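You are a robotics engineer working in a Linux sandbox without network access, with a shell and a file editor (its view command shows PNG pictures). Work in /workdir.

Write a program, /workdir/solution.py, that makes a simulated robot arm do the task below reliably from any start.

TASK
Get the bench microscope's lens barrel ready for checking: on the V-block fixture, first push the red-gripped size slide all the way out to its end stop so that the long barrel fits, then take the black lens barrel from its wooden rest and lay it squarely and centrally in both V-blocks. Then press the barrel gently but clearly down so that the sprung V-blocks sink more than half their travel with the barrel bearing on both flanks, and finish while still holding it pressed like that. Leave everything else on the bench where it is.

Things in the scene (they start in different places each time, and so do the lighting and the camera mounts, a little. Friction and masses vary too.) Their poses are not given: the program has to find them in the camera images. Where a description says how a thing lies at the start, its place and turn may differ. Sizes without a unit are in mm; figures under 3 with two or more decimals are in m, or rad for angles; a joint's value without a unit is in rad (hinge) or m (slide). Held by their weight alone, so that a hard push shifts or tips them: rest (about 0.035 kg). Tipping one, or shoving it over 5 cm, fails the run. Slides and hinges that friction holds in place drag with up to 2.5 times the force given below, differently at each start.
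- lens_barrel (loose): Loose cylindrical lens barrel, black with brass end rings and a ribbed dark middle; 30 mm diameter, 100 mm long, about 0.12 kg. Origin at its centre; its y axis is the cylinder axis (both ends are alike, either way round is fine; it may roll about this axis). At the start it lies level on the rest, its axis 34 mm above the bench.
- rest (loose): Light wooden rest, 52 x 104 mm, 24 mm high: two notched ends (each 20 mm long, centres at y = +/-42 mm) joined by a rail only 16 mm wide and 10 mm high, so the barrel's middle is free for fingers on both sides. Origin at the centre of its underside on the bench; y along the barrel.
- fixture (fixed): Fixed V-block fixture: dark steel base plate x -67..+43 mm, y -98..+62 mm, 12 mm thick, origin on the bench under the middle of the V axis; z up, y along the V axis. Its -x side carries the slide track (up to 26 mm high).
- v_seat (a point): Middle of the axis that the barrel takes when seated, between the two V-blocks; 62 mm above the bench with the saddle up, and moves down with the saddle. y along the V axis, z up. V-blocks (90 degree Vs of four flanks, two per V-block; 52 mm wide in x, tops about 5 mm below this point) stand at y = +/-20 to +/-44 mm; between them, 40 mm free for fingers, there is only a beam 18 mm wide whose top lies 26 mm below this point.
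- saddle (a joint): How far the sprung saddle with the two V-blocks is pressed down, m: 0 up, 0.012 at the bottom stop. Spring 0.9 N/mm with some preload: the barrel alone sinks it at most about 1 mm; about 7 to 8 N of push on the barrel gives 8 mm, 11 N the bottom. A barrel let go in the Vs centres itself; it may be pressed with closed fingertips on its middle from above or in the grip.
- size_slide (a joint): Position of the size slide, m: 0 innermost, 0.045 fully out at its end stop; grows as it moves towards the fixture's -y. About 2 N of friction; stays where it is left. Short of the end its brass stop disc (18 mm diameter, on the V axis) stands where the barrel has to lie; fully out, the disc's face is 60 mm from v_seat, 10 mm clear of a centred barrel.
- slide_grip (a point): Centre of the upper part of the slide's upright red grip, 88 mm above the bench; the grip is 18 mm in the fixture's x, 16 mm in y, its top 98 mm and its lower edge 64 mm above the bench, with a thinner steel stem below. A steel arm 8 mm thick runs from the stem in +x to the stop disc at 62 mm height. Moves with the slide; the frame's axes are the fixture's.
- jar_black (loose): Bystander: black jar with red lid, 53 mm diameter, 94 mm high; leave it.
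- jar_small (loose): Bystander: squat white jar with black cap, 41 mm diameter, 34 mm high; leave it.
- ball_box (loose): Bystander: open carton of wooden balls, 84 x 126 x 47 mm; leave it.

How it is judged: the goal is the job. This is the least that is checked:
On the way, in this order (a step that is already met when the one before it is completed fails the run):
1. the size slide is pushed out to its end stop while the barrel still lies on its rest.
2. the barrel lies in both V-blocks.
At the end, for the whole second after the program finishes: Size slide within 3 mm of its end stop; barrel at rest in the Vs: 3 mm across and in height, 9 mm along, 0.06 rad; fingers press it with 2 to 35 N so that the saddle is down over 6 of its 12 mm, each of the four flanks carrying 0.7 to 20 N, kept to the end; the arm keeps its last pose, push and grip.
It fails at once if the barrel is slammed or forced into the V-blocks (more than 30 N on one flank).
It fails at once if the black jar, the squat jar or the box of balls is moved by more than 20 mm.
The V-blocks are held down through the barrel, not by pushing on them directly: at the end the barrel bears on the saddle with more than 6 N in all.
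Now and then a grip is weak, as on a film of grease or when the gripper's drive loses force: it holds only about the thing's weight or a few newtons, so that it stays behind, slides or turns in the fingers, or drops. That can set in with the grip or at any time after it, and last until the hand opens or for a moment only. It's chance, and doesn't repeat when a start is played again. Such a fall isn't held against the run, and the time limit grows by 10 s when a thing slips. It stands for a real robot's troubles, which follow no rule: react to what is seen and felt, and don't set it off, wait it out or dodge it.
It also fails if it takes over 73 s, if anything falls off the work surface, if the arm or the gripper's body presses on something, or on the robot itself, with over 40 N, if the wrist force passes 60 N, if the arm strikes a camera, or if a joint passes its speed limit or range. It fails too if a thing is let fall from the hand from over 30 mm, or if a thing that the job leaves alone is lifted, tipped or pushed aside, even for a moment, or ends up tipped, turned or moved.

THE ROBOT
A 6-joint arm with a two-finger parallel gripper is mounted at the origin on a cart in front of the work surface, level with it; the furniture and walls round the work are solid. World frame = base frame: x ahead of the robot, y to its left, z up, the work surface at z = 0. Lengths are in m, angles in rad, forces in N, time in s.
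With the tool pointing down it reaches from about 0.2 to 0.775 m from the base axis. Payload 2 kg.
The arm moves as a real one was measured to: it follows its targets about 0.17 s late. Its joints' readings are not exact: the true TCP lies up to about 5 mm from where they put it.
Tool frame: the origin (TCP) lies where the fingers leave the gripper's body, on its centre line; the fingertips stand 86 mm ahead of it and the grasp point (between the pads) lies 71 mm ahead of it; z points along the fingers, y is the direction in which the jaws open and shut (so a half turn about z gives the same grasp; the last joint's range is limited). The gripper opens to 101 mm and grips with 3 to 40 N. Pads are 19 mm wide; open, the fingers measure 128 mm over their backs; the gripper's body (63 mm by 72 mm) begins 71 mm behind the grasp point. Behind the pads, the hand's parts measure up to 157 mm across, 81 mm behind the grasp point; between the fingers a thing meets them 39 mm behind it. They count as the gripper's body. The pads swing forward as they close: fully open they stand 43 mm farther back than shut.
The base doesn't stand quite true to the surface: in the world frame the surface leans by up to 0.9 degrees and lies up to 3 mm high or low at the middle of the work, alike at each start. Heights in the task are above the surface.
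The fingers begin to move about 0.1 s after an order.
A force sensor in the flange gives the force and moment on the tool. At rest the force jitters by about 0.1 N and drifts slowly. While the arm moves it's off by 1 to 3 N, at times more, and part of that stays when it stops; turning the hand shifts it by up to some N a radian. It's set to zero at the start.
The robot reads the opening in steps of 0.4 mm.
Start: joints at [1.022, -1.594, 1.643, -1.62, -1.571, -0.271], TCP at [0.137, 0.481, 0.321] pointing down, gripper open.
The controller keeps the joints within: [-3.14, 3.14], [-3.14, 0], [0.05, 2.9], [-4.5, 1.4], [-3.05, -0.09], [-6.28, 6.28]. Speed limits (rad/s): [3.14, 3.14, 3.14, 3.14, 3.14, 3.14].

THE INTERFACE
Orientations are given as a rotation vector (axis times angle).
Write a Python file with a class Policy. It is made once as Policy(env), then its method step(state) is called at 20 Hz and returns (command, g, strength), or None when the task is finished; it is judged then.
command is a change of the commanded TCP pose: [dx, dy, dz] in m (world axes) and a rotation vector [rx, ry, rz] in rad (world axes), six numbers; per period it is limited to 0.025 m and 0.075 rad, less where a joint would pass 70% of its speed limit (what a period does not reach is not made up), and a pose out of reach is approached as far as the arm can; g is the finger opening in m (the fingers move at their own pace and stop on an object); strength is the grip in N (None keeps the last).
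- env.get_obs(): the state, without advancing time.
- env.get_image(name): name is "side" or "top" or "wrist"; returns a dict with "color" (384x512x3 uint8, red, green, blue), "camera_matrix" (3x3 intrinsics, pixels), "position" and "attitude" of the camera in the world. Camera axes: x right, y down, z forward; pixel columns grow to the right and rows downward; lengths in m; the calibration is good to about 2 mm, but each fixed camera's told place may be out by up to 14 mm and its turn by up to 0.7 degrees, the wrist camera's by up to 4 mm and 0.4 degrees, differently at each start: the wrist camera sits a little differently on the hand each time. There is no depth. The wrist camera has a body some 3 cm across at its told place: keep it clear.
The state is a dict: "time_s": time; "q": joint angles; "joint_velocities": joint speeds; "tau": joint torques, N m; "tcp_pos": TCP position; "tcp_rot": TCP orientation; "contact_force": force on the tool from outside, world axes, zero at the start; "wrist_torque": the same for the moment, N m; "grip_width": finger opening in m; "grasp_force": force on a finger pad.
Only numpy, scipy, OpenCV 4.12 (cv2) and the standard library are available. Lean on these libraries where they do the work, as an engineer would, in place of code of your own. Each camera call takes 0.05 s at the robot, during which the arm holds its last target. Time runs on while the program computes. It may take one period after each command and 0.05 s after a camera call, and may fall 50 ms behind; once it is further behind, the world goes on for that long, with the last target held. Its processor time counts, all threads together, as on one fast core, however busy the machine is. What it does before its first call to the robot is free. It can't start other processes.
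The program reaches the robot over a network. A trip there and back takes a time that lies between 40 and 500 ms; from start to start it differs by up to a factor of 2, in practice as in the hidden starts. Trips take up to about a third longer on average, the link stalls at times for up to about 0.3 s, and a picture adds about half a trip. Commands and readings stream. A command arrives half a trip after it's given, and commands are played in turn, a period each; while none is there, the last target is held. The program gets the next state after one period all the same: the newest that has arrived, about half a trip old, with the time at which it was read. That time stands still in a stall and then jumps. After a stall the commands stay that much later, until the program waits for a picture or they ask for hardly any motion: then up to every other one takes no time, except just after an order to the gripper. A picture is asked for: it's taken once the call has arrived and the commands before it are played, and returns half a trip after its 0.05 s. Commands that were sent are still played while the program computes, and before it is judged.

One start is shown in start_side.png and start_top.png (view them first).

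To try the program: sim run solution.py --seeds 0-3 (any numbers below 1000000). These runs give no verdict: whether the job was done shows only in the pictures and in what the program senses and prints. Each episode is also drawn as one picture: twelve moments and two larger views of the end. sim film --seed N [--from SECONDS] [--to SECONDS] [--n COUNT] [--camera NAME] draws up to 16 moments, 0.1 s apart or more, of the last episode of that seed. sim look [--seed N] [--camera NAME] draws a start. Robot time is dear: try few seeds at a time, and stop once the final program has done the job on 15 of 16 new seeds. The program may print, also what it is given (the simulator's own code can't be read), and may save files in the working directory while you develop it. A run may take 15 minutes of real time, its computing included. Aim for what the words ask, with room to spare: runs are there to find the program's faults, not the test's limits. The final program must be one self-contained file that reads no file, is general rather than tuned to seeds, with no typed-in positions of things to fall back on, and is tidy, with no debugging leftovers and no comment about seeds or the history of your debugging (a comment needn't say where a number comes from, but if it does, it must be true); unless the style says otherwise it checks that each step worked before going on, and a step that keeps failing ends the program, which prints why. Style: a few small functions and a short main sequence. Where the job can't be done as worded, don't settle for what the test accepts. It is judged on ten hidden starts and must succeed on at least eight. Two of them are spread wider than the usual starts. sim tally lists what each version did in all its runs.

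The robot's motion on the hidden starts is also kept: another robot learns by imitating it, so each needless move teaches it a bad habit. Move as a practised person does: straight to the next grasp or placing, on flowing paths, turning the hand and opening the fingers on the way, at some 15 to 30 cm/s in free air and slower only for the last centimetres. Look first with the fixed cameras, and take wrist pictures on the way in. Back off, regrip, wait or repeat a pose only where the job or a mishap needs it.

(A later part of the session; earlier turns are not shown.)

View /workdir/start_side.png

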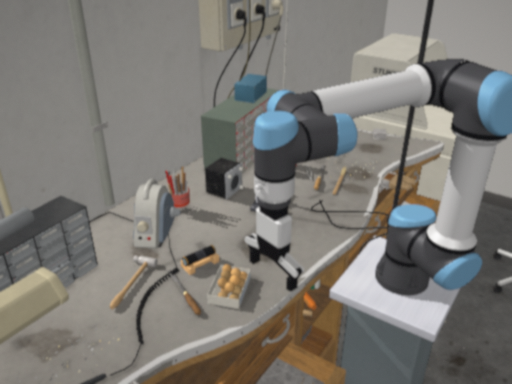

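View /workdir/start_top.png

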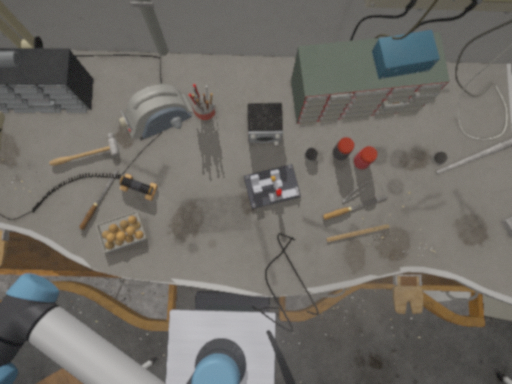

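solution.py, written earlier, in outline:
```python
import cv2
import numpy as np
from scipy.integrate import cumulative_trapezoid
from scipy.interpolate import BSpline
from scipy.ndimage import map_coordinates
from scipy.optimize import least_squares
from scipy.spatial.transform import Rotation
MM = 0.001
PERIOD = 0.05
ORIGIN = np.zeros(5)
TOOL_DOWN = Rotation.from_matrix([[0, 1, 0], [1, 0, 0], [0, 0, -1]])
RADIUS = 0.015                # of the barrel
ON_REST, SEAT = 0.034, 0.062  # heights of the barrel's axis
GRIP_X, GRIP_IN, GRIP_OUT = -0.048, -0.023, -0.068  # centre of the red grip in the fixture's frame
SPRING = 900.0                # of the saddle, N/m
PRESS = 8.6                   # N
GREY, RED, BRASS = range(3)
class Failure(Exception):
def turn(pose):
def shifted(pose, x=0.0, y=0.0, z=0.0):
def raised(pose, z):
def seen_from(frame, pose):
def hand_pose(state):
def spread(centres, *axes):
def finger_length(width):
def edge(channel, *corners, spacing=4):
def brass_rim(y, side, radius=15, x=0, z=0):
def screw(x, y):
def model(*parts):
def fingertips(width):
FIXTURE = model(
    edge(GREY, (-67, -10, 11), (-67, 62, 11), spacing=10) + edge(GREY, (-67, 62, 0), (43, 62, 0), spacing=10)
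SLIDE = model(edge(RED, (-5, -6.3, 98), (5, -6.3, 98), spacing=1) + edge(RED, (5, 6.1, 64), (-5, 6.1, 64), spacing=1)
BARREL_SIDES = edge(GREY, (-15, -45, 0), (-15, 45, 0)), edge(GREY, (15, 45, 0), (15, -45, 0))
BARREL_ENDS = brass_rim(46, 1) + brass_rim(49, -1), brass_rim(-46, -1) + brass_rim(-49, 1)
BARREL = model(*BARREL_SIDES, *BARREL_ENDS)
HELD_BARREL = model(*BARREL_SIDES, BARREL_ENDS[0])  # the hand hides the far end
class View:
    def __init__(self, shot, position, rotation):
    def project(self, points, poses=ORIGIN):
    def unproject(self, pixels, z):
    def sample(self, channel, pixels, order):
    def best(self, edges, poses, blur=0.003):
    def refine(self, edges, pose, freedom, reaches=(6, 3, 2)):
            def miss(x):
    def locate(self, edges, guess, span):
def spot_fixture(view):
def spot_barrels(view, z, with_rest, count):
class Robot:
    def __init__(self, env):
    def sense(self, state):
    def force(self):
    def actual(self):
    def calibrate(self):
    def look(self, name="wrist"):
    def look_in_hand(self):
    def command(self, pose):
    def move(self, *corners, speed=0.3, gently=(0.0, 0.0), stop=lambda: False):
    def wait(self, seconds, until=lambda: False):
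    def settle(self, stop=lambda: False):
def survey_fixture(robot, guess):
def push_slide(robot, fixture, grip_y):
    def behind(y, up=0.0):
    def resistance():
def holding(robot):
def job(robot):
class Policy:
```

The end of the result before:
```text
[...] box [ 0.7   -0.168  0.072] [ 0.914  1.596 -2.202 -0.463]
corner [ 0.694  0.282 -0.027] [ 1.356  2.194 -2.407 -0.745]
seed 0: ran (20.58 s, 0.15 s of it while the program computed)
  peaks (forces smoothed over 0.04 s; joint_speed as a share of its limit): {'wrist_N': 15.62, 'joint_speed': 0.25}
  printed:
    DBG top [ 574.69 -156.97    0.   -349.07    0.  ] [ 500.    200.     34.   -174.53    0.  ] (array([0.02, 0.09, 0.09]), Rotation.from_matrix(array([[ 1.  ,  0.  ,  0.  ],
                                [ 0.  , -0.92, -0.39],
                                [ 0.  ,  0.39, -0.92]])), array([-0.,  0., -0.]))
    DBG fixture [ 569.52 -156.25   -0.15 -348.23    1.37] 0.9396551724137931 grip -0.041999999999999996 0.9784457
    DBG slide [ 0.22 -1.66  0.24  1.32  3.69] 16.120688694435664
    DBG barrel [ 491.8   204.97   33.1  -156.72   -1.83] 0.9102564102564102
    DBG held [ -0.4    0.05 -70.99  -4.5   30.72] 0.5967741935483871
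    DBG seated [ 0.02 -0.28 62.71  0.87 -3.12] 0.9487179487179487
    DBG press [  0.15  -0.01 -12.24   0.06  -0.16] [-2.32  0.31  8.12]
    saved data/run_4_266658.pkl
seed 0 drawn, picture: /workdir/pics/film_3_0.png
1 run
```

View /workdir/pics/film_3_0.png

```bash
cd /workdir; python3 -c "import matplotlib" ; cat > show.py <<'E'
import pickle,sys,cv2,numpy as np
from solution import *
np.set_printoptions(precision=1,suppress=True,linewidth=170,floatmode='fixed')
log,pics,mount=pickle.load(open(sys.argv[1],'rb'))
w=[p['color'][...,::-1] for p in pics]; w+=[w[0]*0]*(-len(w)%3)
cv2.imwrite('m.png',np.vstack([np.hstack(w[i:i+3]) for i in range(0,len(w),3)]))
if len(sys.argv)>2:
  for st,p,g in log[::int(sys.argv[4]) if len(sys.argv)>4 else 1]:
    if float(sys.argv[2])<=st['time_s']<=float(sys.argv[3]): print('%.2f'%st['time_s'],p[:3]*1000,st['tcp_pos']*1000,st['contact_force'],'%.0f %.1f %.1f'%(g*1000,st['grip_width']*1000,st['grasp_force']))
E
python3 show.py data/run_4_266658.pkl 3 21 2
```

View /workdir/m.png

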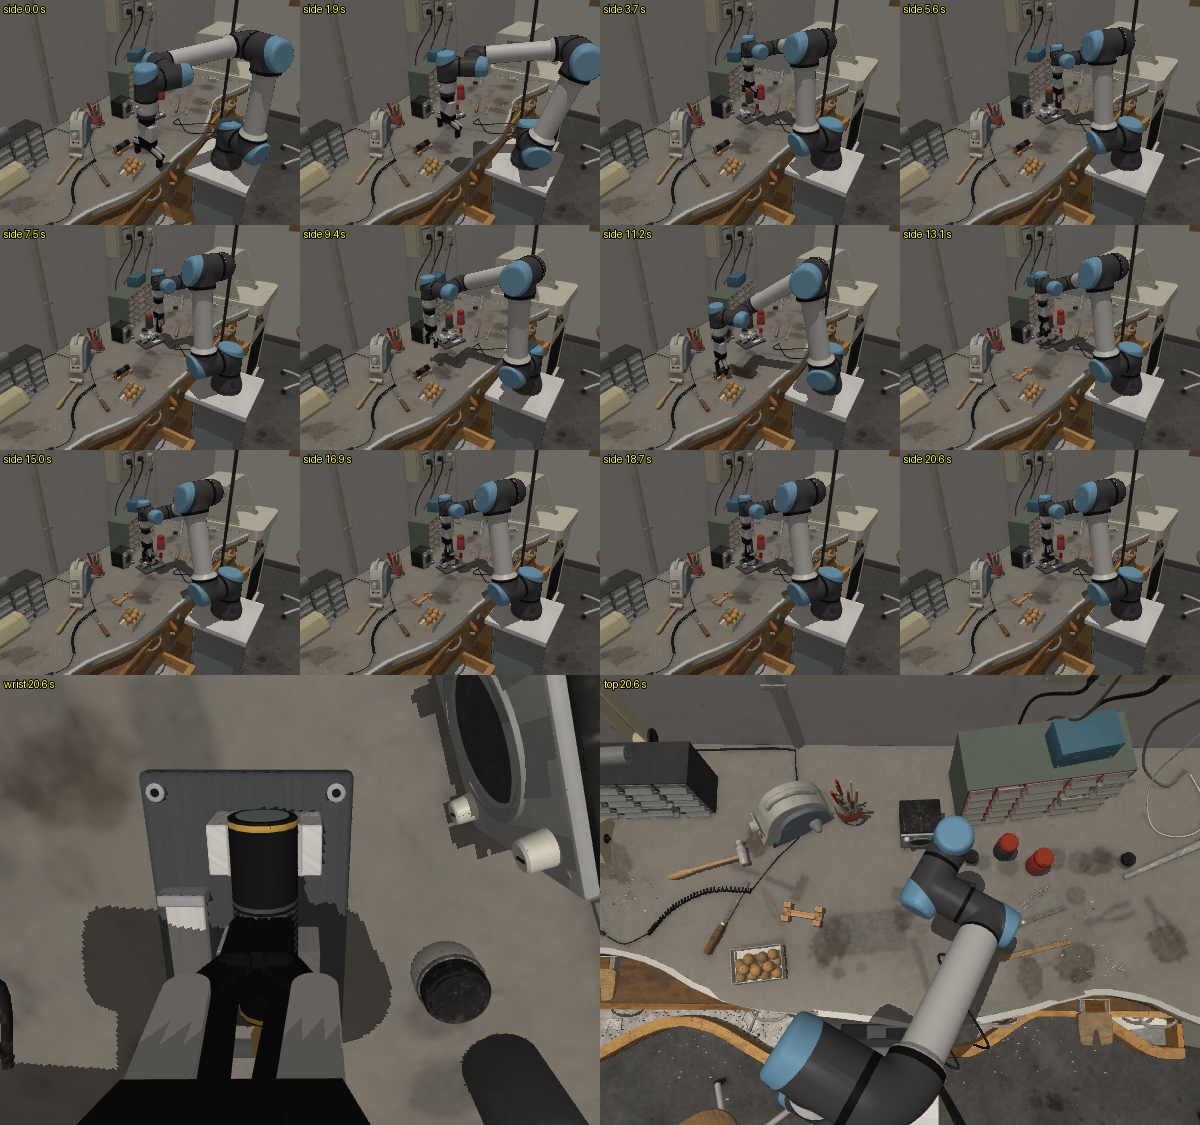

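```text
3.02 [486.7 -59.8 233.8] [437.8  17.7 246.5] [ 0.3 -0.9  1.0] 101 100.8 0.0
3.12 [502.6 -84.4 229.8] [453.6  -6.9 242.6] [ 0.3  0.1 -0.7] 101 100.8 0.0
3.23 [ 517.6 -107.6  226.0] [469.5 -31.6 238.7] [ 0.2 -0.9  0.5] 101 100.8 0.0
3.33 [ 529.1 -125.4  223.2] [485.4 -56.2 234.7] [ 1.2 -0.8 -0.4] 101 100.8 0.0
3.42 [ 536.9 -137.4  221.2] [499.8 -78.7 231.1] [-0.5 -0.3  0.2] 101 100.8 0.0
3.52 [ 540.8 -143.5  220.2] [ 515.3 -102.9  227.1] [ 1.3 -0.2 -0.9] 101 100.8 0.0
3.62 [ 541.3 -144.2  220.1] [ 525.8 -119.5  224.3] [ 0.4 -1.0 -1.3] 101 100.8 0.0
3.73 [ 541.8 -145.0  220.0] [ 534.5 -133.4  221.9] [ 0.2 -0.7 -0.4] 101 100.8 0.0
4.03 [ 540.6 -145.0  218.3] [ 541.4 -144.4  220.1] [ 0.1  0.5 -0.0] 0 100.8 0.0
4.12 [ 535.6 -144.8  211.0] [ 541.7 -144.8  220.0] [ 0.2  0.3 -0.0] 0 100.8 0.0
4.22 [ 528.5 -144.5  198.6] [ 541.4 -144.9  219.6] [0.8 0.2 0.4] 0 97.8 0.0
4.33 [ 523.4 -144.4  184.6] [ 539.4 -144.9  216.5] [0.4 0.1 0.1] 0 89.4 0.0
4.42 [ 522.4 -145.3  169.9] [ 534.8 -144.8  209.0] [0.3 0.1 0.2] 0 77.5 0.0
4.53 [ 519.6 -153.0  163.7] [ 529.1 -144.7  197.8] [0.6 0.4 0.3] 0 63.0 0.0
4.62 [ 517.7 -158.2  163.7] [ 525.2 -144.8  184.5] [ 0.7 -0.1 -0.1] 0 45.8 0.0
4.72 [ 516.0 -162.9  163.7] [ 522.5 -147.5  172.5] [ 0.6  0.4 -1.0] 0 31.3 0.0
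4.82 [ 514.4 -167.5  163.7] [ 520.1 -152.3  166.9] [ 0.5 -0.1 -0.9] 0 19.5 0.0
4.92 [ 512.7 -172.2  163.7] [ 518.1 -157.4  164.8] [ 0.9  0.3 -0.3] 0 6.9 0.0
5.03 [ 511.0 -176.9  163.7] [ 516.2 -162.6  164.0] [1.6 4.8 2.5] 0 0.0 2.4
5.12 [ 509.3 -181.5  163.7] [ 514.8 -166.5  164.0] [0.6 5.0 3.7] 0 0.0 2.4
5.22 [ 508.5 -183.8  163.7] [ 513.0 -171.6  163.9] [1.9 4.4 4.1] 0 0.0 2.4
5.33 [ 508.3 -184.2  163.7] [ 511.4 -176.2  163.9] [2.2 4.9 2.6] 0 0.0 2.4
5.42 [ 508.1 -184.7  163.7] [ 509.9 -180.3  163.9] [2.4 4.0 3.0] 0 0.0 2.3
5.53 [ 508.0 -185.2  163.7] [ 509.1 -182.5  163.9] [2.9 3.7 2.9] 0 0.0 2.3
5.62 [ 507.8 -185.6  163.7] [ 508.7 -183.6  163.9] [2.8 4.2 2.6] 0 0.0 2.3
5.72 [ 507.6 -186.1  163.7] [ 508.5 -184.2  163.9] [3.3 3.7 2.7] 0 0.0 2.3
5.82 [ 507.5 -186.5  163.7] [ 508.4 -184.7  163.9] [3.3 4.1 2.5] 0 0.0 2.3
5.92 [ 507.3 -187.0  163.7] [ 508.2 -185.2  163.9] [3.5 4.0 2.6] 0 0.0 2.3
6.03 [ 507.1 -187.5  163.7] [ 508.0 -185.7  163.9] [3.4 4.2 2.5] 0 0.0 2.3
6.12 [ 507.0 -187.9  163.7] [ 507.8 -186.1  163.9] [3.4 4.2 2.2] 0 0.0 2.3
6.22 [ 506.8 -188.4  163.7] [ 507.7 -186.6  163.9] [3.5 3.8 2.0] 0 0.0 2.3
6.32 [ 506.6 -188.8  163.7] [ 507.5 -187.0  163.9] [3.6 4.0 2.1] 0 0.0 2.3
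6.42 [ 506.5 -189.3  163.7] [ 507.4 -187.5  163.9] [3.5 4.0 1.9] 0 0.0 2.3
6.53 [ 506.3 -189.8  163.7] [ 507.2 -187.9  163.9] [3.6 3.9 2.0] 0 0.0 2.3
6.62 [ 506.1 -190.2  163.7] [ 507.0 -188.4  163.9] [3.7 4.2 2.2] 0 0.0 2.3
6.72 [ 506.0 -190.7  163.7] [ 506.9 -188.7  163.9] [4.2 6.1 2.8] 0 0.0 3.4
6.83 [ 506.0 -190.7  163.7] [ 506.9 -188.9  163.9] [5.3 9.2 3.6] 0 0.0 4.9
6.92 [ 506.0 -190.7  163.7] [ 506.8 -189.1  163.9] [ 5.8 12.0  4.2] 0 0.0 6.2
7.02 [ 506.0 -190.7  163.7] [ 506.8 -189.1  163.9] [ 6.2 13.3  4.6] 0 0.0 7.0
7.12 [ 506.0 -190.7  163.7] [ 506.8 -189.2  163.9] [ 6.4 13.6  4.7] 0 0.0 7.3
7.22 [ 506.0 -190.7  163.7] [ 506.7 -189.2  163.9] [ 6.5 14.0  4.8] 0 0.0 7.3
7.33 [ 506.0 -190.7  163.7] [ 506.7 -189.2  163.9] [ 6.6 14.1  4.9] 0 0.0 7.4
7.42 [ 507.1 -187.5  164.2] [ 506.7 -189.2  163.9] [ 6.5 14.1  4.6] 0 0.0 7.4
7.53 [ 509.7 -180.4  170.3] [ 506.7 -189.2  163.9] [ 6.5 13.9  4.7] 0 0.0 7.4
7.62 [ 511.5 -175.4  185.7] [ 506.9 -188.8  164.0] [ 5.3  6.6 -0.1] 0 0.0 3.7
7.72 [ 512.1 -173.8  201.5] [ 507.5 -186.3  165.4] [ 0.1  0.2 -1.5] 0 -0.0 0.0
7.83 [ 512.2 -173.5  210.8] [ 509.3 -181.1  172.4] [ 0.6  0.3 -1.4] 0 -0.0 0.0
7.92 [ 512.2 -173.5  213.7] [ 511.0 -177.0  185.3] [ 0.5  0.9 -0.0] 0 -0.0 0.0
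8.02 [ 512.1 -172.6  213.7] [ 511.9 -175.0  197.5] [ 0.4 -0.3  0.1] 50 -0.0 0.0
8.12 [ 511.9 -166.4  213.5] [ 512.3 -174.0  207.6] [0.2 0.2 0.5] 50 -0.0 0.0
8.22 [ 511.2 -153.0  213.2] [ 512.3 -173.5  211.7] [ 0.2 -0.2  0.4] 50 5.0 0.0
8.32 [ 510.3 -132.6  212.6] [ 512.1 -171.4  213.0] [ 0.3 -1.6  0.5] 50 17.6 0.0
8.43 [ 509.0 -105.4  211.9] [ 511.8 -164.7  213.2] [ 0.3 -1.2  0.3] 50 30.6 0.0
8.53 [507.7 -75.6 211.1] [ 511.3 -151.7  213.0] [ 0.1 -0.4 -0.5] 50 43.2 0.0
8.62 [506.3 -45.9 210.3] [ 510.6 -132.1  212.6] [ 0.2 -2.2 -0.9] 50 50.0 0.0
8.72 [504.9 -16.1 209.6] [ 509.7 -106.6  211.9] [ 1.2 -0.4  0.6] 50 50.0 0.0
8.82 [503.5  13.6 208.8] [508.5 -78.3 211.2] [ 0.1  0.1 -1.6] 50 50.0 0.0
8.93 [502.1  43.3 208.0] [507.2 -49.1 210.5] [-0.7 -0.4  0.6] 50 50.0 0.0
9.03 [500.8  73.1 207.2] [505.9 -19.5 209.7] [-0.4 -0.6  0.6] 50 50.0 0.0
9.12 [499.4 102.8 206.4] [504.6  10.2 208.9] [-0.1 -0.1  0.7] 50 50.0 0.0
9.22 [498.0 132.6 205.6] [503.3  37.4 208.2] [-1.1 -1.0 -1.0] 50 50.0 0.0
9.32 [496.7 159.8 204.9] [501.8  69.5 207.3] [ 0.0  0.2 -0.3] 50 50.0 0.0
9.43 [495.8 180.2 204.4] [500.4  99.2 206.6] [-0.9  0.3  1.0] 50 50.0 0.0
9.53 [495.2 193.6 204.0] [499.0 128.4 205.8] [-0.8  0.7 -0.5] 50 50.0 0.0
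9.62 [494.9 199.8 203.9] [497.6 153.1 205.2] [0.3 1.2 0.3] 50 50.0 0.0
9.72 [494.8 200.7 203.8] [496.6 170.0 204.7] [-1.1  0.1 -0.8] 50 50.0 0.0
10.07 [494.7 200.9 201.1] [494.9 199.2 203.9] [-1.3  0.4 -0.3] 50 50.0 0.0
10.17 [494.2 201.6 192.0] [494.9 200.3 203.8] [-1.3  0.6  0.0] 50 50.0 0.0
10.26 [493.5 202.7 176.6] [494.8 200.6 203.1] [-1.4  0.2  0.2] 50 50.0 0.0
10.36 [492.7 203.8 155.3] [494.7 201.0 199.4] [-1.2 -0.4  0.8] 50 50.0 0.0
10.46 [492.2 204.5 136.8] [494.4 201.7 191.0] [-1.0  0.6 -0.0] 50 50.0 0.0
10.57 [492.0 204.9 124.7] [493.9 202.7 175.7] [-1.1 -0.3  0.8] 50 50.0 0.0
10.67 [491.9 205.0 118.2] [493.2 203.7 157.3] [-0.4 -0.3  0.9] 50 50.0 0.0
10.77 [491.9 205.0 112.4] [492.6 204.4 140.4] [-2.1 -0.1 -0.2] 50 50.0 0.0
10.87 [491.8 205.1 106.7] [492.2 204.7 128.2] [-2.0 -0.1 -0.4] 50 50.0 0.0
10.96 [491.8 205.1 101.6] [492.0 204.9 120.6] [-0.7  0.4 -0.7] 50 50.0 0.0
11.07 [491.8 205.1 101.0] [491.9 205.0 113.5] [-1.2  0.3 -0.4] 0 50.0 0.0
11.17 [491.8 205.1 101.0] [491.9 205.1 107.6] [-2.1  0.4 -0.7] 0 50.0 0.0
11.27 [491.8 205.1 101.0] [491.8 205.1 103.5] [-1.9  0.2 -0.3] 0 50.0 0.0
11.36 [491.8 205.1 101.0] [491.8 205.1 101.9] [-1.9  0.2 -0.6] 0 39.7 0.0
11.47 [491.8 205.1 101.6] [491.9 205.1 101.4] [-3.3  0.0  3.6] 0 29.0 24.1
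11.57 [492.0 204.1 107.6] [491.9 205.1 101.3] [-3.7 -0.0  4.9] 0 29.0 24.2
11.66 [493.5 197.5 118.5] [491.9 205.1 101.4] [-3.2 -0.1  3.8] 0 29.0 24.1
11.77 [496.8 181.8 129.8] [491.7 204.8 102.8] [-1.6  0.1 -1.9] 0 29.0 23.6
11.87 [502.0 157.7 139.4] [492.2 202.8 108.6] [-2.2  0.8 -2.1] 0 29.0 23.6
11.97 [508.0 129.8 146.6] [493.9 195.3 118.0] [-1.4  1.2 -2.0] 0 29.0 23.6
12.07 [514.1 101.5 151.6] [497.4 180.3 128.2] [-1.0  1.1 -1.5] 0 29.0 23.6
12.17 [520.2  72.9 155.4] [502.4 158.2 137.5] [-1.5  0.6 -2.1] 0 29.0 23.6
12.27 [526.3  44.3 158.3] [508.2 132.2 144.8] [-1.7  1.2 -1.5] 0 29.0 23.6
12.37 [532.5  15.6 160.4] [514.2 104.6 150.3] [-0.9  1.0 -1.7] 0 29.0 23.6
12.47 [538.7 -13.1 162.1] [520.3  76.4 154.4] [-1.3  1.7 -0.6] 0 29.0 23.6
12.56 [544.8 -41.8 163.3] [525.9  50.3 157.3] [-0.7  1.8 -1.1] 0 29.0 23.6
12.67 [551.0 -70.6 164.1] [532.5  19.3 159.8] [-1.3 -0.1 -1.6] 0 29.0 23.6
12.77 [557.2 -99.3 164.6] [538.7  -9.4 161.6] [-0.7  0.5 -1.0] 0 29.0 23.6
12.87 [ 562.4 -123.5  164.8] [544.8 -38.1 162.9] [-0.7  0.1 -1.1] 0 29.0 23.6
12.97 [ 566.1 -141.1  164.9] [551.0 -66.8 163.8] [ 0.7 -0.1  0.1] 0 29.0 23.6
13.07 [ 568.5 -152.0  164.9] [556.9 -94.4 164.4] [ 0.9  0.4 -0.9] 0 29.0 23.6
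13.17 [ 569.2 -155.2  164.9] [ 561.8 -118.2  164.7] [-0.3 -0.5 -0.5] 0 29.0 23.6
13.27 [ 569.4 -156.0  164.8] [ 565.4 -136.2  164.7] [-0.2 -0.3 -1.4] 0 29.0 23.6
13.37 [ 569.5 -156.4  164.0] [ 567.7 -147.7  164.8] [ 0.5 -0.4 -1.2] 0 29.0 23.6
13.67 [ 569.7 -156.0  157.7] [ 569.3 -156.0  164.7] [ 0.6  0.1 -1.2] 0 29.0 23.6
13.77 [ 570.0 -155.5  148.8] [ 569.4 -156.3  164.5] [ 0.5  0.1 -0.7] 0 29.0 23.6
13.87 [ 570.1 -155.3  145.1] [ 569.6 -156.3  162.2] [-0.1  0.2 -0.2] 0 29.0 23.6
13.97 [ 570.2 -155.2  142.4] [ 569.8 -156.0  156.7] [-0.4  0.1 -0.1] 0 29.0 23.6
14.07 [ 570.3 -155.0  139.6] [ 569.9 -155.6  150.4] [ 0.4  0.6 -1.0] 0 29.0 23.6
14.17 [ 570.4 -154.8  136.8] [ 570.0 -155.3  146.1] [ 0.4  0.3 -0.7] 0 29.0 23.6
14.26 [ 570.5 -154.7  134.0] [ 570.1 -155.2  143.1] [ 0.3 -0.1 -1.3] 0 29.0 23.6
14.36 [ 570.6 -154.5  131.8] [ 570.2 -155.0  140.1] [ 0.4 -0.2 -1.3] 0 29.0 23.6
14.47 [ 570.6 -154.5  131.8] [ 570.3 -154.8  137.1] [ 0.7 -0.3 -0.9] 0 29.0 23.6
14.57 [ 570.6 -154.5  131.8] [ 570.4 -154.7  134.4] [ 0.3 -0.5 -1.2] 0 29.0 23.6
14.66 [ 570.6 -154.5  131.8] [ 570.5 -154.6  132.8] [ 1.0 -0.5 -0.6] 44 29.0 23.7
14.77 [ 570.6 -154.5  131.8] [ 570.7 -154.6  132.2] [ 1.4 -0.4  0.6] 44 29.0 23.8
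14.86 [ 570.6 -154.5  131.8] [ 570.7 -154.6  132.1] [ 1.1 -0.5  0.7] 44 29.0 23.8
14.97 [ 570.5 -154.7  135.0] [ 570.5 -154.5  131.8] [ 0.4 -0.1 -0.3] 44 40.5 0.0
15.07 [ 570.2 -155.2  144.4] [ 570.6 -154.5  131.8] [ 0.4  0.0 -0.6] 44 43.9 0.0
15.17 [ 569.8 -155.9  158.3] [ 570.5 -154.6  132.5] [-0.0  0.1 -0.8] 44 43.9 0.0
15.27 [ 569.5 -156.3  167.6] [ 570.3 -154.7  136.4] [ 0.4 -0.0 -1.3] 44 43.9 0.0
15.37 [ 569.4 -156.5  170.8] [ 570.1 -155.2  145.2] [ 0.6 -0.4 -1.3] 44 43.9 0.0
15.66 [ 569.4 -156.5  170.8] [ 569.6 -156.5  168.7] [ 1.5 -0.1 -0.6] 0 43.9 0.0
15.76 [ 569.4 -156.5  170.8] [ 569.5 -156.5  170.2] [ 1.4  0.3 -0.3] 0 43.9 0.0
15.86 [ 569.4 -156.5  170.8] [ 569.5 -156.5  170.6] [ 0.7  0.2 -0.7] 0 37.8 0.0
15.96 [ 569.4 -156.5  170.8] [ 569.5 -156.5  170.8] [ 0.7  0.4 -0.6] 0 25.2 0.0
16.06 [ 569.4 -156.5  170.8] [ 569.4 -156.5  170.8] [ 0.8  0.3 -0.6] 0 12.6 0.0
16.16 [ 569.4 -156.5  169.3] [ 569.4 -156.5  170.8] [ 0.7  0.6 -0.6] 0 0.8 0.0
16.26 [ 569.4 -156.5  166.3] [ 569.4 -156.5  170.8] [ 0.7  0.5 -0.5] 0 -0.0 0.0
16.36 [ 569.4 -156.5  163.3] [ 569.5 -156.5  170.6] [ 0.7  0.2 -0.2] 0 -0.0 0.0
16.40 [ 569.4 -156.5  161.5] [ 569.5 -156.5  170.0] [ 0.1  0.0 -0.3] 0 -0.0 0.0
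16.56 [ 569.4 -156.5  158.7] [ 569.5 -156.5  166.5] [ 0.6  0.0 -0.3] 0 -0.0 0.0
16.66 [ 569.4 -156.5  158.6] [ 569.5 -156.5  164.2] [-0.3  0.7  2.8] 0 0.0 1.5
16.76 [ 569.4 -156.5  158.5] [ 569.5 -156.5  162.3] [-1.0  1.2  4.4] 0 0.0 2.3
16.86 [ 569.4 -156.5  158.3] [ 569.5 -156.5  160.4] [-0.6  0.8  6.0] 0 0.0 3.1
16.95 [ 569.4 -156.5  158.2] [ 569.6 -156.5  159.6] [-0.9  0.6  6.6] 0 0.0 3.4
17.06 [ 569.4 -156.5  158.4] [ 569.6 -156.5  159.2] [-1.1  0.9  7.4] 0 0.0 3.6
17.15 [ 569.4 -156.5  158.5] [ 569.6 -156.5  159.0] [-1.5  0.8  7.5] 0 0.0 3.7
17.26 [ 569.4 -156.5  158.5] [ 569.6 -156.5  158.8] [-1.3  1.0  7.6] 0 0.0 3.7
17.36 [ 569.4 -156.5  158.2] [ 569.6 -156.5  158.9] [-1.4  0.7  7.2] 0 0.0 3.6
17.46 [ 569.4 -156.5  158.1] [ 569.6 -156.5  159.0] [-1.3  0.8  7.1] 0 0.0 3.6
17.56 [ 569.4 -156.5  158.2] [ 569.6 -156.5  158.9] [-1.6  0.7  7.2] 0 0.0 3.7
17.66 [ 569.4 -156.5  158.1] [ 569.6 -156.5  158.8] [-1.6  0.9  7.3] 0 0.0 3.8
17.76 [ 569.4 -156.5  158.2] [ 569.6 -156.5  158.8] [-1.6  0.8  7.5] 0 0.0 3.8
17.86 [ 569.4 -156.5  158.0] [ 569.6 -156.5  158.7] [-1.5  1.0  7.2] 0 0.0 3.8
17.96 [ 569.4 -156.5  158.0] [ 569.6 -156.5  158.7] [-1.5  0.8  7.3] 0 0.0 3.8
18.06 [ 569.4 -156.5  158.1] [ 569.6 -156.5  158.7] [-1.5  0.8  7.3] 0 0.0 3.8
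18.16 [ 569.4 -156.5  158.1] [ 569.6 -156.5  158.7] [-1.6  0.8  7.6] 0 0.0 3.8
18.25 [ 569.4 -156.5  158.1] [ 569.6 -156.5  158.7] [-1.6  0.8  7.4] 0 0.0 3.7
18.35 [ 569.4 -156.5  158.0] [ 569.6 -156.5  158.6] [-1.6  0.8  7.3] 0 0.0 3.8
18.45 [ 569.4 -156.5  158.0] [ 569.6 -156.5  158.7] [-1.6  0.7  7.3] 0 0.0 3.7
18.56 [ 569.4 -156.5  158.0] [ 569.6 -156.5  158.7] [-1.7  0.8  7.3] 0 0.0 3.7
18.66 [ 569.4 -156.5  157.9] [ 569.6 -156.5  158.6] [-1.5  0.9  7.2] 0 0.0 3.8
18.75 [ 569.4 -156.5  158.0] [ 569.6 -156.5  158.6] [-1.6  0.8  7.4] 0 0.0 3.8
18.85 [ 569.4 -156.5  158.0] [ 569.6 -156.5  158.6] [-1.5  0.7  7.4] 0 0.0 3.7
18.96 [ 569.4 -156.5  158.0] [ 569.6 -156.5  158.6] [-1.6  0.7  7.4] 0 0.0 3.8
19.06 [ 569.4 -156.5  158.1] [ 569.6 -156.5  158.6] [-1.7  0.7  7.5] 0 0.0 3.8
19.16 [ 569.4 -156.5  158.1] [ 569.6 -156.5  158.6] [-1.6  0.8  7.4] 0 0.0 3.8
Traceback (most recent call last):
  File "<string>", line 1, in <module>
    import matplotlib
ModuleNotFoundError: No module named 'matplotlib'
```

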